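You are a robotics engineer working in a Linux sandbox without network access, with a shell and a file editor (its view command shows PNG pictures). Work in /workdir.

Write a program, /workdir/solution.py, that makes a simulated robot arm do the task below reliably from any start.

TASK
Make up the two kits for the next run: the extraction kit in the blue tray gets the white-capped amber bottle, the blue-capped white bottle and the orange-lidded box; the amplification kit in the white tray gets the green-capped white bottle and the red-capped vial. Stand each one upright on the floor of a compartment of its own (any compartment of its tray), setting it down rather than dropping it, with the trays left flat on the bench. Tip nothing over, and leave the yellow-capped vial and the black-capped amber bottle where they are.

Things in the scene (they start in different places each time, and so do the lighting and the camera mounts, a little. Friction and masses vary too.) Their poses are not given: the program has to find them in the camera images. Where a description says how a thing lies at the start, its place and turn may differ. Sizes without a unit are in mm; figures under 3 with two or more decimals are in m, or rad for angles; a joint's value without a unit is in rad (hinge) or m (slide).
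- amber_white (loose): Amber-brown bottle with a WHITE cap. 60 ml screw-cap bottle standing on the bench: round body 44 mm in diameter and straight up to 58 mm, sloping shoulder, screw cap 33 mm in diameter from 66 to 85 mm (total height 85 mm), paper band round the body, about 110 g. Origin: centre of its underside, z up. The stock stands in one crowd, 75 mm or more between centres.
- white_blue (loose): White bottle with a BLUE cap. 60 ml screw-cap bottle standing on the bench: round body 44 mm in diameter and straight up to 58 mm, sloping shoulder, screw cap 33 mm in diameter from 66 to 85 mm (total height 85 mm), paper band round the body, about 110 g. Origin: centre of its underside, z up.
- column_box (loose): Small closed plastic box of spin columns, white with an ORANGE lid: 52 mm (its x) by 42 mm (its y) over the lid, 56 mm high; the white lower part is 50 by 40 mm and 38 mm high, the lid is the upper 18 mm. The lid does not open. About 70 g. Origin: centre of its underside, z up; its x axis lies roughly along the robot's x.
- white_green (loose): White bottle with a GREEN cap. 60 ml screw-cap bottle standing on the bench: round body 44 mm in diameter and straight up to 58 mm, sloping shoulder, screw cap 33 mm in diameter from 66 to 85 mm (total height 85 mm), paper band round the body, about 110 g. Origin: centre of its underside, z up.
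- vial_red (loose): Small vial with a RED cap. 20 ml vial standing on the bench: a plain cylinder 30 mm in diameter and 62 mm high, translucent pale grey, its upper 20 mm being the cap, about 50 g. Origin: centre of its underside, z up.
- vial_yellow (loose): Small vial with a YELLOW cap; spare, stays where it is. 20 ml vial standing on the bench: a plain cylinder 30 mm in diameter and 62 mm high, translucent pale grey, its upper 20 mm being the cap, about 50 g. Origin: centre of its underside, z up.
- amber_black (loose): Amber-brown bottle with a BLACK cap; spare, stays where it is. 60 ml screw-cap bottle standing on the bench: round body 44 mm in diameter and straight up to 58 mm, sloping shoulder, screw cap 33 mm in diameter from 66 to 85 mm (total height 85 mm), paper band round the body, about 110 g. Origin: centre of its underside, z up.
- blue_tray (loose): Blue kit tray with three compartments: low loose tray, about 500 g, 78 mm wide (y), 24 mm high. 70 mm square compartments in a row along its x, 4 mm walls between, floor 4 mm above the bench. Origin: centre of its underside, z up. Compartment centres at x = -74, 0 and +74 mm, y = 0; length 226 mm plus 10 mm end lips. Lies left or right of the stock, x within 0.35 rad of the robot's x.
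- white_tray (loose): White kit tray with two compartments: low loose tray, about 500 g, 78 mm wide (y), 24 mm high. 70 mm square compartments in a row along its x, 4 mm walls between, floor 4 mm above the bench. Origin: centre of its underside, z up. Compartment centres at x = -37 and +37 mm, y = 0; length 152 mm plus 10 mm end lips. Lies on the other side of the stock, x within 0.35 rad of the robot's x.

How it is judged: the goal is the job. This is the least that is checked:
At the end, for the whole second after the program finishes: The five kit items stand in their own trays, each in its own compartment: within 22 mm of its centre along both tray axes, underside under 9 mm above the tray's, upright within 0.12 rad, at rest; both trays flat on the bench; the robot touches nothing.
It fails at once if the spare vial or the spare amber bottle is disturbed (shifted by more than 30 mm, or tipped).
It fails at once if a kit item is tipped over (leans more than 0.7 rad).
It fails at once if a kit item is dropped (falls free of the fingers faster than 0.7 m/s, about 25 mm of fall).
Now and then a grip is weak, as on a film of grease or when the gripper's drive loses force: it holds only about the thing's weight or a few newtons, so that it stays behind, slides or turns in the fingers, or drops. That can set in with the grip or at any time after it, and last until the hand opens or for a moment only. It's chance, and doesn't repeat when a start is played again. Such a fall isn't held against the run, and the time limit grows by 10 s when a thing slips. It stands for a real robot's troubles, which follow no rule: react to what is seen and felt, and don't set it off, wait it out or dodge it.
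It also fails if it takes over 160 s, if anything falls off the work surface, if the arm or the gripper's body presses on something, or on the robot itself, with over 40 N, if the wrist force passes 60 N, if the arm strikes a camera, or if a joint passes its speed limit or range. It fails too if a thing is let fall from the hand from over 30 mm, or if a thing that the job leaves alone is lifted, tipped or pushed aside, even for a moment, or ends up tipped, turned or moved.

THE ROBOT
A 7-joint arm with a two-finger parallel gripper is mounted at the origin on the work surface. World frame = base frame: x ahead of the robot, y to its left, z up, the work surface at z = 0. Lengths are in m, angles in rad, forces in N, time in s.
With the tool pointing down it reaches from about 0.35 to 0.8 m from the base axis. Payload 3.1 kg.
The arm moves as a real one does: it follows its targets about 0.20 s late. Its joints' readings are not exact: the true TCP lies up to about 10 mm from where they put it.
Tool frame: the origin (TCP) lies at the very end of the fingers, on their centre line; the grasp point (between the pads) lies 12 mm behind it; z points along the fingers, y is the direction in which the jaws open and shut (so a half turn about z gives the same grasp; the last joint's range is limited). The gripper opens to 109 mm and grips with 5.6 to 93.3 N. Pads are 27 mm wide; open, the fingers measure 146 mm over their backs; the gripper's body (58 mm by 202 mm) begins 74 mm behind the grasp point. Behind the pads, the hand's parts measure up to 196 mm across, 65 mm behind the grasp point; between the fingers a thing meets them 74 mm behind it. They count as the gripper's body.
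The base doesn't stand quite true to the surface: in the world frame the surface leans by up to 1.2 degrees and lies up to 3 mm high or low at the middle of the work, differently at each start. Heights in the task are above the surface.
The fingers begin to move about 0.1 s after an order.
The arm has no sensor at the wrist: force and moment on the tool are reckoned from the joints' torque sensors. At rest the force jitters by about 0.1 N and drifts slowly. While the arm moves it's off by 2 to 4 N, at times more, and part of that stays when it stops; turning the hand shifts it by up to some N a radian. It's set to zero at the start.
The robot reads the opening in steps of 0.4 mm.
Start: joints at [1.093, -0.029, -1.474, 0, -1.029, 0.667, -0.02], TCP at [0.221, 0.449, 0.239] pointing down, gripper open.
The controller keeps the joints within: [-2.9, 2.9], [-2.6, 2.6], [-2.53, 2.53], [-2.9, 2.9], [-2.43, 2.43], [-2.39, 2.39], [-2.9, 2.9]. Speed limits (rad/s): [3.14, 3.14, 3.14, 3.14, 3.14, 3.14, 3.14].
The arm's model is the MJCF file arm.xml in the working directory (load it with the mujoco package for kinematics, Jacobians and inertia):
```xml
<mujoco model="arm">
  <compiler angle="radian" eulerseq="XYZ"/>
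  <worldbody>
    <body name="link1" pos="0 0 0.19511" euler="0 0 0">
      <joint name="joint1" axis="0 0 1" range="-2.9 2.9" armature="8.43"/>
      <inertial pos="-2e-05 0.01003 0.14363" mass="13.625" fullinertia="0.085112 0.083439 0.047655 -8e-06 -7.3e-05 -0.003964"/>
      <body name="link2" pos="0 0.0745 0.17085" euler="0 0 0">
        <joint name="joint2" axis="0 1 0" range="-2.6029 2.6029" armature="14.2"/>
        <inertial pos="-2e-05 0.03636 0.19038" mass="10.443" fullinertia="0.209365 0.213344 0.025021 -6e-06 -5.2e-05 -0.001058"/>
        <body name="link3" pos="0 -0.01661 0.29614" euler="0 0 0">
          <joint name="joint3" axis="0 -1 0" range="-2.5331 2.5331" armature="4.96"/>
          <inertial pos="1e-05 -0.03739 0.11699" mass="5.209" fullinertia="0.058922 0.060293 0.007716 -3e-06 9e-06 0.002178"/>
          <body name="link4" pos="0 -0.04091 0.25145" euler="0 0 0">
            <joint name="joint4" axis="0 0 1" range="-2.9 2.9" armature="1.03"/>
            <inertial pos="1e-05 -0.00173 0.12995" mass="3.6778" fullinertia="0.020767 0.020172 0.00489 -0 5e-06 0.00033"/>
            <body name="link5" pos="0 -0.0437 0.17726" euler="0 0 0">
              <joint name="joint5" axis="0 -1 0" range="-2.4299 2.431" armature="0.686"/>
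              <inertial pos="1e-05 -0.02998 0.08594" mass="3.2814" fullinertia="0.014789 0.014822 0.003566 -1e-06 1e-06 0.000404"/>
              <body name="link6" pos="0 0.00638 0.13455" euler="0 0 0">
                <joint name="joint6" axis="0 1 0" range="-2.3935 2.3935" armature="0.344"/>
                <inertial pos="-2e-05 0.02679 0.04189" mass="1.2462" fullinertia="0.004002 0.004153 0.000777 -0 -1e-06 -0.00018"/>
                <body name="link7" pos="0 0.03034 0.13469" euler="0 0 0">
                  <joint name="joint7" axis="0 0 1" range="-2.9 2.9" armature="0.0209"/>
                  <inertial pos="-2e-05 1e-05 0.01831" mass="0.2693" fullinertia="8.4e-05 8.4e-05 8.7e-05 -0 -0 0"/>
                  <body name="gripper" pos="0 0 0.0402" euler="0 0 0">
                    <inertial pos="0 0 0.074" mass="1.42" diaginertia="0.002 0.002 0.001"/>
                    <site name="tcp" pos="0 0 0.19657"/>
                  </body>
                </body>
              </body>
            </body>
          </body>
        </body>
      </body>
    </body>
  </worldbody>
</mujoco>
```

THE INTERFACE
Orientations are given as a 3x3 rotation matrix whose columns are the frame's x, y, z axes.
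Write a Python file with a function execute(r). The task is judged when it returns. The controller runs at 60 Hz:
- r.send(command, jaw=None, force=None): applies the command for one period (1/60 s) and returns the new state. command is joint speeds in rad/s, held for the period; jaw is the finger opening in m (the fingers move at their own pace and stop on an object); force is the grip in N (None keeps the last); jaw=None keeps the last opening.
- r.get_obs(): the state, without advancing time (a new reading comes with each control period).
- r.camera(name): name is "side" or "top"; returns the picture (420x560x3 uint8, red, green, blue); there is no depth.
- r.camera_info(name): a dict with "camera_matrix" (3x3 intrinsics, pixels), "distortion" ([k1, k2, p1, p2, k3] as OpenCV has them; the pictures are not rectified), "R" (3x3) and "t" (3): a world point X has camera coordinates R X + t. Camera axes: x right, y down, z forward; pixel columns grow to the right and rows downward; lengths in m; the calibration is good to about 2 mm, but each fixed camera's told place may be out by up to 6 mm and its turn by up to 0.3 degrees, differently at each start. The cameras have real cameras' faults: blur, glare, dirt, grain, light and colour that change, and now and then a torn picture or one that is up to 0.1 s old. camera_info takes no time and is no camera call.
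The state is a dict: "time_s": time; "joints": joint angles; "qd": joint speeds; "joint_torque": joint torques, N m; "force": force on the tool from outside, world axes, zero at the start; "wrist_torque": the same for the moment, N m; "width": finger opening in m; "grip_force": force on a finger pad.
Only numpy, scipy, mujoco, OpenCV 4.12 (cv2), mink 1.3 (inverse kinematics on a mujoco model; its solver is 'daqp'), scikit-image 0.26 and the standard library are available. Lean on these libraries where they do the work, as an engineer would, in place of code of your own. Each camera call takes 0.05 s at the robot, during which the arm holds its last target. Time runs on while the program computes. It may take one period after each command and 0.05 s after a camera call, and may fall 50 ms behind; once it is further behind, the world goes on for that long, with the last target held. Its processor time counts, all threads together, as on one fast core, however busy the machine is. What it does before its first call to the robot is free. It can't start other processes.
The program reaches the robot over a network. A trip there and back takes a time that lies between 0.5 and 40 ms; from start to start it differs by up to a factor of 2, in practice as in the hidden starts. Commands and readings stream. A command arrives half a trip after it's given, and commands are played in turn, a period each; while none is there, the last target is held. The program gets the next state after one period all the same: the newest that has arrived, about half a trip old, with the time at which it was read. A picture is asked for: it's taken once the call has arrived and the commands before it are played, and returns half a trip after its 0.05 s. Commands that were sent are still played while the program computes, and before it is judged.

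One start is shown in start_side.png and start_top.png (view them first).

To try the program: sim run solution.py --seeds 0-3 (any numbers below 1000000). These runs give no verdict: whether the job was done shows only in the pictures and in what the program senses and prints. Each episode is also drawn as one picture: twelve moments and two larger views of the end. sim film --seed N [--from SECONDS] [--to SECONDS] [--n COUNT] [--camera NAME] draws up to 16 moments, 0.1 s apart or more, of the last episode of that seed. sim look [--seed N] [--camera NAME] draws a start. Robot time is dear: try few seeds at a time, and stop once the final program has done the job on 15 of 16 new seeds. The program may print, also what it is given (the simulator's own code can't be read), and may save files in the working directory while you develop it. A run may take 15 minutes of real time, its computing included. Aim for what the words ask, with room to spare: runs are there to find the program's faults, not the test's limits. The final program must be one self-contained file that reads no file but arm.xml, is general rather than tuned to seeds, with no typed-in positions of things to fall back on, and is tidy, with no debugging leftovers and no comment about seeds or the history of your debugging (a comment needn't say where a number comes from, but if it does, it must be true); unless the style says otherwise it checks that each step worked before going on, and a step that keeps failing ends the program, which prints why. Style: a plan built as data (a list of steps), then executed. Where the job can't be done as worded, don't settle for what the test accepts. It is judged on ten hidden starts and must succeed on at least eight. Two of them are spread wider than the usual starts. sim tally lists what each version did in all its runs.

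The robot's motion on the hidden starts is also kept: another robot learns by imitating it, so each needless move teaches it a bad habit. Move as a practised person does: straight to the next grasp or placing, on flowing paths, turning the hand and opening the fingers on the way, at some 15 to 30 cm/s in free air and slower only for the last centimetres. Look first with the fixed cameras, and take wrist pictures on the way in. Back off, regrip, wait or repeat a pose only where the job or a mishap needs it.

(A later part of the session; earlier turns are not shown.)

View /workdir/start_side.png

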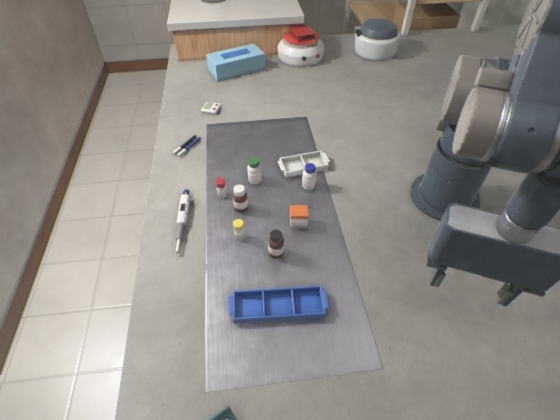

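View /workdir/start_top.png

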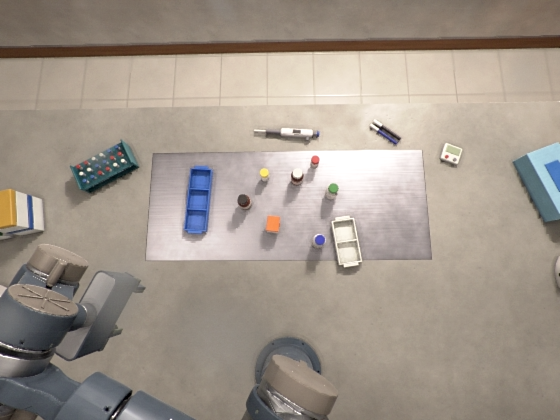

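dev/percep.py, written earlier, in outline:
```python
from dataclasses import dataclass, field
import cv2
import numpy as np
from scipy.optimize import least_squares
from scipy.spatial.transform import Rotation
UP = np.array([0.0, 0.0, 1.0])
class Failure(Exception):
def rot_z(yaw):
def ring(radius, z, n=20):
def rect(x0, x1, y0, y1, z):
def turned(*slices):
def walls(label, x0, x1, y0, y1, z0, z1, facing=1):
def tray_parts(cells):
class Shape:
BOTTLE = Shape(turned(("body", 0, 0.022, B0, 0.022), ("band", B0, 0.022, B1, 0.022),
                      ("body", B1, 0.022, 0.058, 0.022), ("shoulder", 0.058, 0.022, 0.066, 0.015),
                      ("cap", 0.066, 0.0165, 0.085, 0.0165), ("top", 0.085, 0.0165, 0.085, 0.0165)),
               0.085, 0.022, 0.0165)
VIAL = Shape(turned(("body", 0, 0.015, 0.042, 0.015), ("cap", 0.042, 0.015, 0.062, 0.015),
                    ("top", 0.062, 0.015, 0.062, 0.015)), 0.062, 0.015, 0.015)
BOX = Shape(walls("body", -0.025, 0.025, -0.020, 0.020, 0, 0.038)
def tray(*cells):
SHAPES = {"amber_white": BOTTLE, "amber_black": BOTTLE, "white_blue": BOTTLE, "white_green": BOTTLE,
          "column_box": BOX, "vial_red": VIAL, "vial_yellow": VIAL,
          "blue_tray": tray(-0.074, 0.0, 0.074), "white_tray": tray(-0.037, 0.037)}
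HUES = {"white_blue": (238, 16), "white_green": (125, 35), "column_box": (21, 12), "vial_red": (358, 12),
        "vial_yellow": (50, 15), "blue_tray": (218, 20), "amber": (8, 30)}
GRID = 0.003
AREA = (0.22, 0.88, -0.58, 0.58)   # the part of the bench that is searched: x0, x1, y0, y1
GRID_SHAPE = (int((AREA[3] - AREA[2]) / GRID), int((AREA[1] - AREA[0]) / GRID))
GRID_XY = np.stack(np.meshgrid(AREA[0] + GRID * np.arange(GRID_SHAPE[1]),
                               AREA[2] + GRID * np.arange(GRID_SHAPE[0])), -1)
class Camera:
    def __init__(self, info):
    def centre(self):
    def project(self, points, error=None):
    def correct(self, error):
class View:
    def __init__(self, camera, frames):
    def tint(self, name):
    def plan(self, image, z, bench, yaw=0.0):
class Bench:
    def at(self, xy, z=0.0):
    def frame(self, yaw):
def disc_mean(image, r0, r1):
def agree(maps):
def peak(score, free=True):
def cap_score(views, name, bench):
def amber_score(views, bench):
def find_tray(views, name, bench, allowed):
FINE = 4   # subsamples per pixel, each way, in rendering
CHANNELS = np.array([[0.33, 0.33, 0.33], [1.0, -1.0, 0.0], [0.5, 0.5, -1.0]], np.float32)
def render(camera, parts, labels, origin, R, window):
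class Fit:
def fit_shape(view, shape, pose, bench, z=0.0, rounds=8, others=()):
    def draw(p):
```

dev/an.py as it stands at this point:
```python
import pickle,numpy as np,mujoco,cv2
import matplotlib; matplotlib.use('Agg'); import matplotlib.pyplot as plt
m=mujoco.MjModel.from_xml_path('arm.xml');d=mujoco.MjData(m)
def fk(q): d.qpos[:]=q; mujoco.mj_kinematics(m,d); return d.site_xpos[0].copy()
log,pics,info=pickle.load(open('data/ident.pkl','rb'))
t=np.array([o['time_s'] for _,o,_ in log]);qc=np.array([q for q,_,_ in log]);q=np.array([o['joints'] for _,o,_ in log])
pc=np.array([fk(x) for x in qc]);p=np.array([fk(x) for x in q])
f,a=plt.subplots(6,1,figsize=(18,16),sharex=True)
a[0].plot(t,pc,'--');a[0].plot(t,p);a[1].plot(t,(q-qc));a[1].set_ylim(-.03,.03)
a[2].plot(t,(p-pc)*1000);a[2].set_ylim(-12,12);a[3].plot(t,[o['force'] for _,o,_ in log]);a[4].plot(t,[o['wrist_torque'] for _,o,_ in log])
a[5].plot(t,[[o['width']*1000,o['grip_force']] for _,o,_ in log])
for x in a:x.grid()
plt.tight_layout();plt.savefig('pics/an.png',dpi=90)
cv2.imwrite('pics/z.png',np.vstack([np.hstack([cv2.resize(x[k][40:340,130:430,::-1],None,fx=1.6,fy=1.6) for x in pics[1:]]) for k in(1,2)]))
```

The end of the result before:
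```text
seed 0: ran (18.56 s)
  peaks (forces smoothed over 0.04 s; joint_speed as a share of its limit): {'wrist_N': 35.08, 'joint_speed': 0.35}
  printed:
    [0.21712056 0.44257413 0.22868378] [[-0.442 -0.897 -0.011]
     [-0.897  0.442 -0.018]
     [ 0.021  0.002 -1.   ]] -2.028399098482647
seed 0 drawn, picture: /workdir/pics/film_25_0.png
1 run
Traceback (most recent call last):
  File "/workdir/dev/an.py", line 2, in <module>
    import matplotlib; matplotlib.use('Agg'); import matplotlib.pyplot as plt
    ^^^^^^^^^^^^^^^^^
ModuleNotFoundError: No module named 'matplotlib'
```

```bash
cd /workdir; cat > dev/plot.py <<'E'
import numpy as np,cv2
C=[(200,0,0),(0,150,0),(0,0,220),(0,150,200),(200,0,200),(150,150,0),(0,0,0)]
def plot(t,rows,fn,W=1700,H=230,marks=()):
    out=[]
    for name,y,*lim in rows:
        y=np.array(y,float).reshape(len(t),-1);im=np.full((H,W,3),255,np.uint8)
        lo,hi=lim if lim else (y.min(),y.max()+1e-9)
        X=lambda v:60+(v-t[0])/(t[-1]-t[0])*(W-70);Y=lambda v:H-12-(np.clip(v,lo,hi)-lo)/(hi-lo)*(H-24)
        for v in np.linspace(lo,hi,5): cv2.line(im,(60,int(Y(v))),(W,int(Y(v))),(220,)*3);cv2.putText(im,f'{v:.3g}',(0,int(Y(v))+4),0,.42,(0,0,0))
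        for v in np.arange(np.ceil(t[0]),t[-1],1 if t[-1]-t[0]<35 else 2): cv2.line(im,(int(X(v)),0),(int(X(v)),H),(220,)*3);cv2.putText(im,f'{v:.0f}',(int(X(v)),H-2),0,.4,(0,0,0))
        for k in range(y.shape[1]): cv2.polylines(im,[np.c_[X(t),Y(y[:,k])].astype(np.int32)],False,C[k%7],1,cv2.LINE_AA)
        cv2.putText(im,name,(70,14),0,.5,(0,0,0));out.append(im)
    cv2.imwrite(fn,np.vstack(out))
E
sed -i '/matplotlib/d;/^f,a=/d;/^a\[/d;/^for x in a/d;/^plt/d' dev/an.py
cat >> dev/an.py <<'E'
from plot import plot
plot(t,[('p',np.c_[pc,p]),('q-qc',q-qc,-.03,.03),('p-pc',(p-pc)*1000,-16,16),('F',[o['force'] for _,o,_ in log],-8,8),('Fz',[o['force'] for _,o,_ in log]),('M',[o['wrist_torque'] for _,o,_ in log]),('w,g',[[o['width']*1000,o['grip_force']] for _,o,_ in log])],'pics/an.png')
# lag model
from scipy.optimize import least_squares
from scipy.signal import lfilter
n=400
def mod(x):
    y=qc[:n]-qc[0]
    y=np.array([np.interp(np.arange(n)-x[0]*60,np.arange(n),c) for c in y.T]).T
    for tau in x[1:3]:
        a=np.exp(-1/60/abs(tau)); y=lfilter([1-a],[1,-a],y,axis=0)
    e=y+qc[0]-q[:n]; return (e-e.mean(0)).ravel()
r=least_squares(mod,[.05,.1,.05]);print(r.x,r.fun.reshape(-1,7).std(0))
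i=np.argmax([o['force'][2]>5 for _,o,_ in log[900:]])+900
for k in range(i-10,i+25,2): print(round(t[k],3),(pc[k,2]*1000).round(2),(p[k,2]*1000).round(2),log[k][1]['force'].round(1))
E
python dev/an.py
```

View /workdir/pics/an.png

View /workdir/pics/z.png

View /workdir/pics/film_25_0.png

```text
[0.06487903 0.06991693 0.06986455] [0.00105392 0.00277403 0.00346242 0.00067696 0.00098206 0.00083684
 0.00090914]
15.258 -3.45 7.46 [-4.  -4.5 34.9]
15.292 -3.45 7.46 [-4.  -4.5 34.8]
15.325 -3.45 7.46 [-4.  -4.5 34.7]
15.358 -3.45 7.47 [-4.  -4.6 34.5]
15.392 -3.45 7.47 [-4.1 -4.5 34.3]
15.425 -3.45 7.46 [-4.  -4.6 34.3]
15.458 -3.45 7.47 [-4.1 -4.5 34.2]
15.492 -3.45 7.47 [-4.1 -4.6 34.1]
15.625 -3.33 7.47 [-4.  -4.5 34.1]
15.658 -3.09 7.46 [-4.  -4.6 34. ]
15.692 -2.49 7.47 [-4.1 -4.7 34. ]
15.725 -1.38 7.47 [-4.  -4.8 33.6]
15.758 0.3 7.48 [-4.  -4.9 32.4]
15.792 2.62 7.49 [-4.1 -5.  31. ]
15.825 5.6 7.5 [-3.7 -5.1 27.4]
15.858 9.23 7.54 [-1.9 -4.9 18.6]
15.892 13.5 7.62 [ 0.9 -4.6  4.6]
15.925 18.34 7.91 [ 4.  -1.5 -2.8]
```

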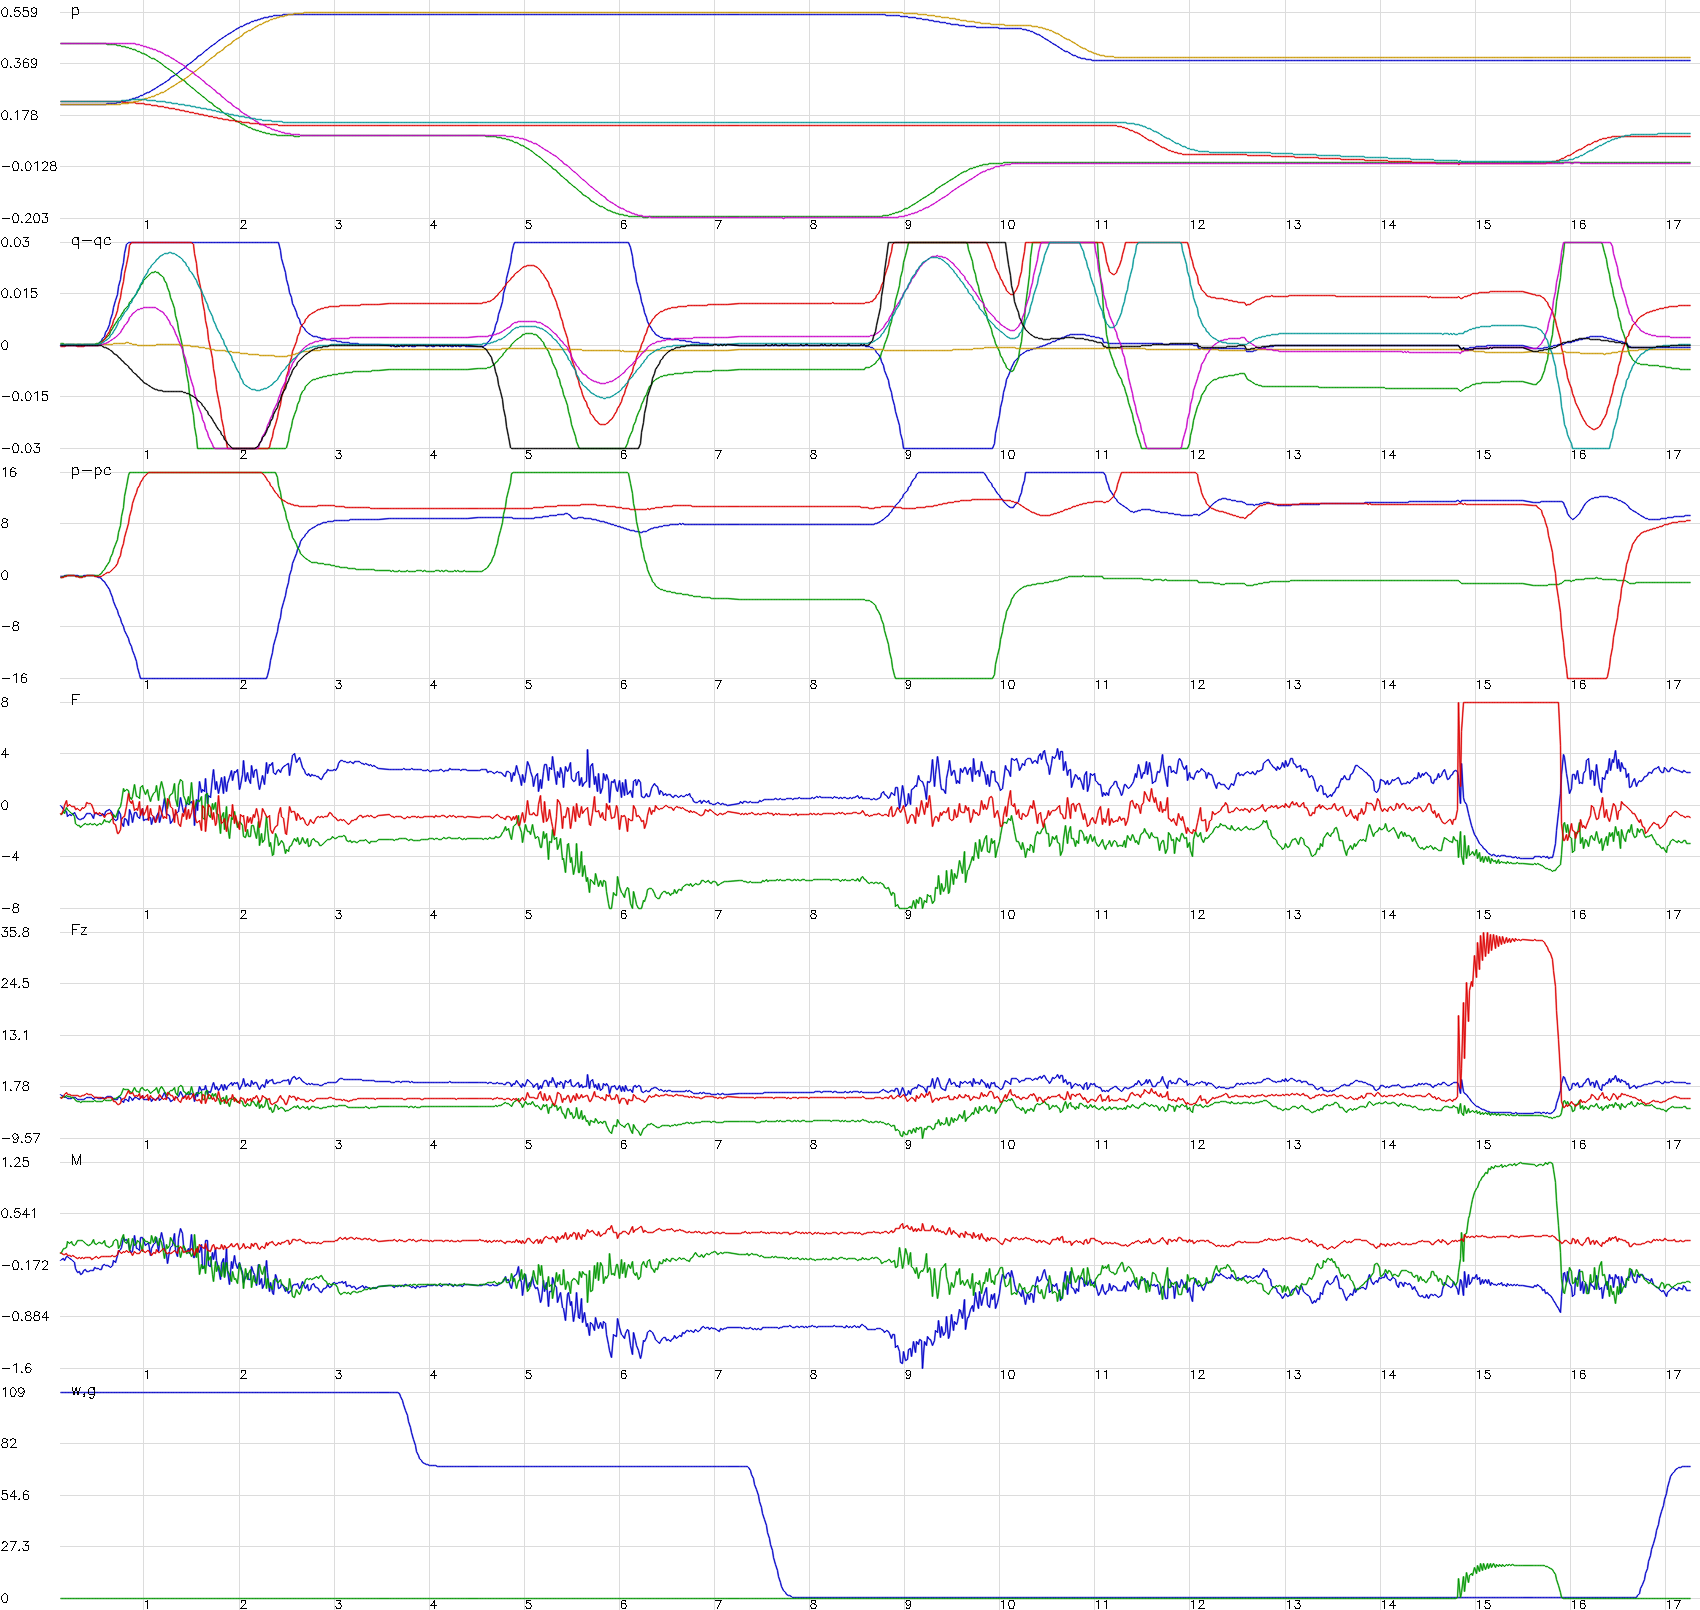

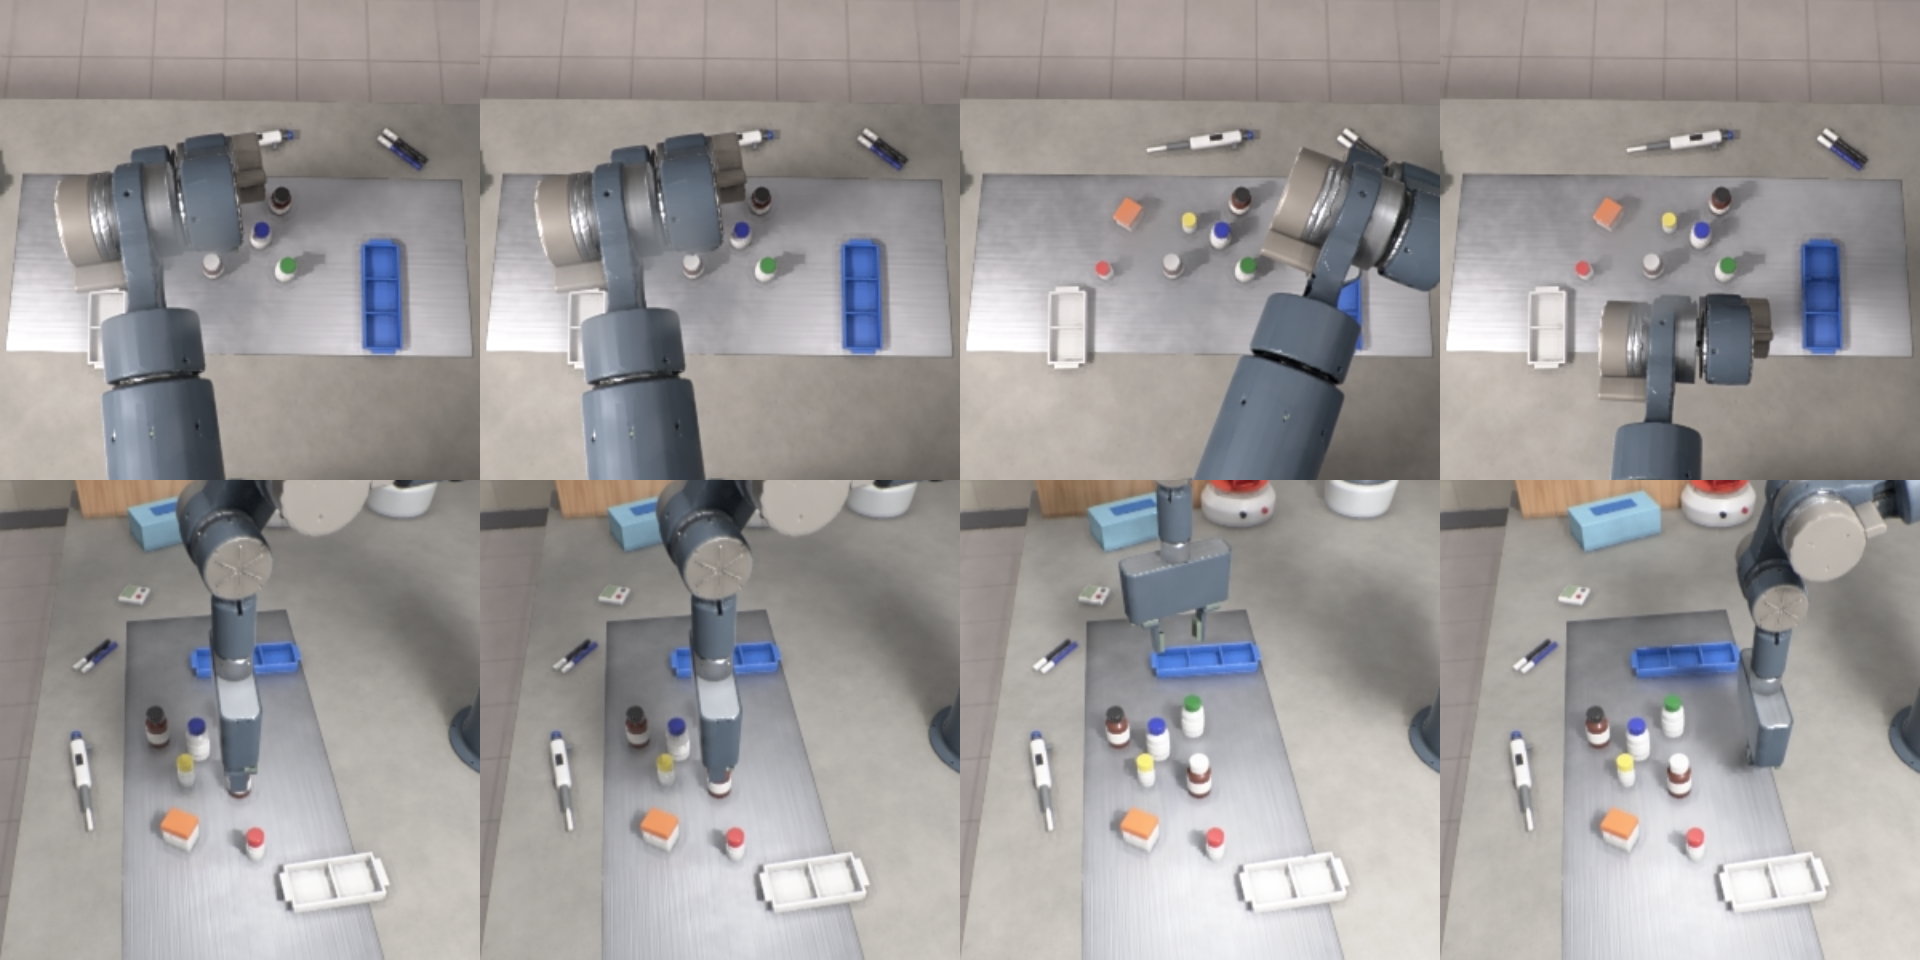

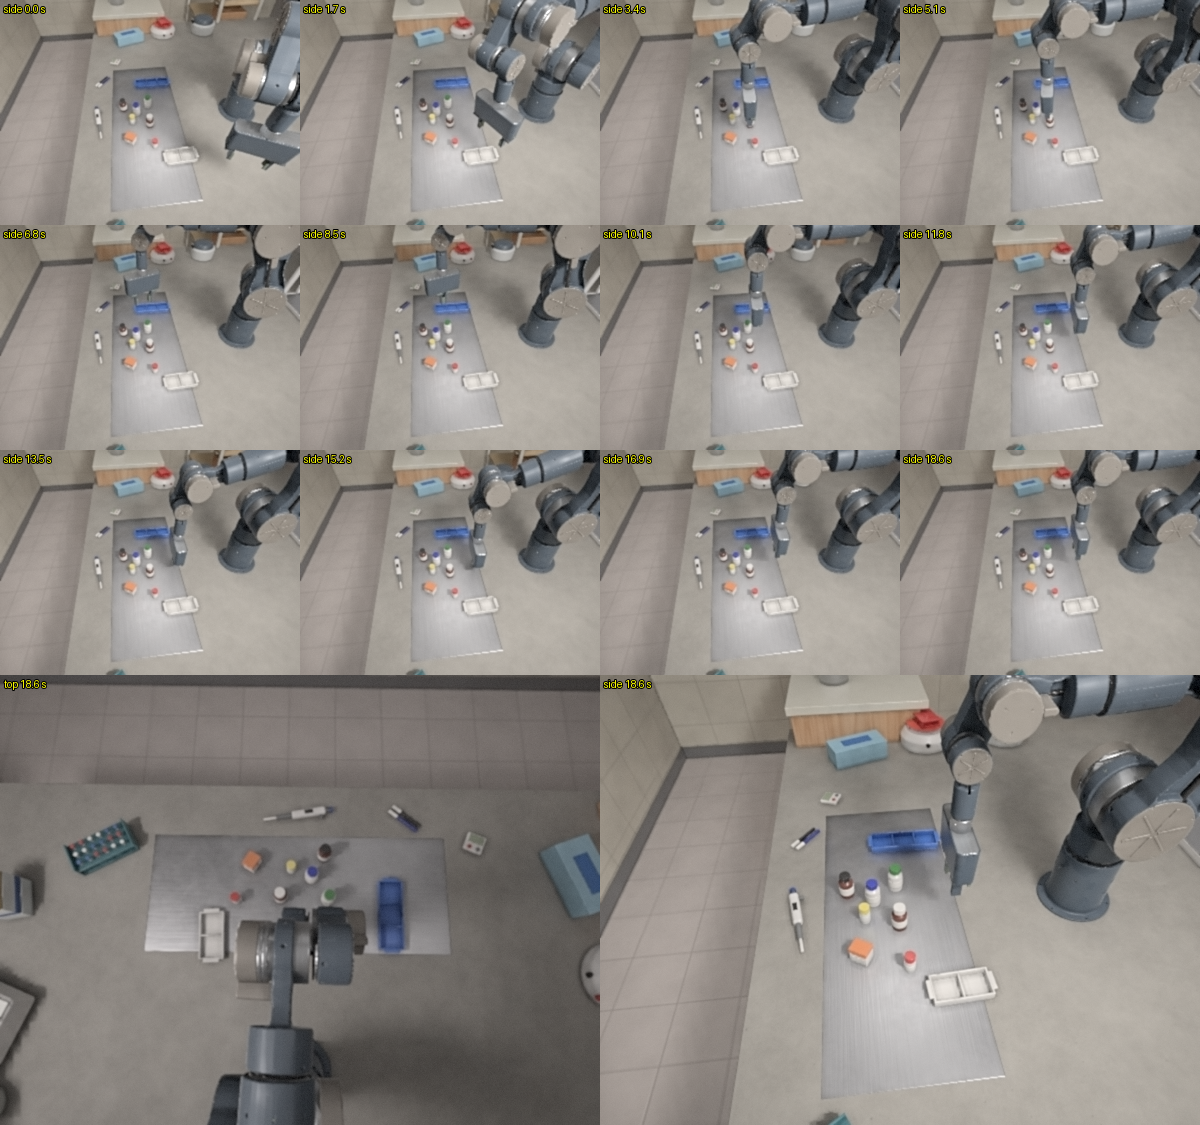

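```bash
cd /workdir; cat > dev/hand.py <<'E'
import sys,pickle,mujoco; sys.path.insert(0,'dev')
from percep import *
m=mujoco.MjModel.from_xml_path('arm.xml');D=mujoco.MjData(m)
def fk(q): D.qpos[:]=q; mujoco.mj_kinematics(m,D); return D.site_xpos[0].copy(),D.site_xmat[0].reshape(3,3).copy()
def tile(v,q,w,K=4,S=(200,200)):
    p,R=fk(q); c=v.camera.project(p-R[:,2]*.11)
    im=cv2.resize((255*(v.image.clip(0,255)/255)**.7).astype(np.uint8)[...,::-1],None,fx=K,fy=K,interpolation=cv2.INTER_CUBIC)
    def box(a,b):
        for pts in [rect(*a[:4],z) for z in b]+[np.array([[x,y,b[0]],[x,y,b[1]]]) for x in a[:2] for y in a[2:]]:
            uv=(v.camera.project(pts@R.T+p)+.5)*K-.5
            cv2.polylines(im,[(uv*16).astype(np.int32)],True,(255,0,255),1,cv2.LINE_AA,4)
    box((-.029,.029,-.101,.101),(-.086,-.185))
    for s in(-1,1): box((-.0135,.0135,s*w/2,s*(w/2+.0185)),(0,-.086))
    return cv2.getRectSubPix(im,(S[0]*K,S[1]*K),tuple(c*K))
if __name__=='__main__':
    rows=[]
    for s in (1,5,18):
        d=pickle.load(open(f'data/s{s}.pkl','rb'))
        rows.append(np.vstack([tile(View(Camera(d['info'][c]),d[c]),d['obs']['joints'],.109,S=(160,150)) for c in('top','side')]))
    log,pics,info=pickle.load(open('data/ident.pkl','rb'))
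    b=np.hstack([tile(View(Camera(info['side']),[x[2]]),x[0]['joints'],x[0]['width'],K=6,S=(80,110)) for x in pics[1:]])
    cv2.imwrite('pics/z.png',np.vstack([np.hstack(rows),b]))
E
python dev/hand.py
```

View /workdir/pics/z.png

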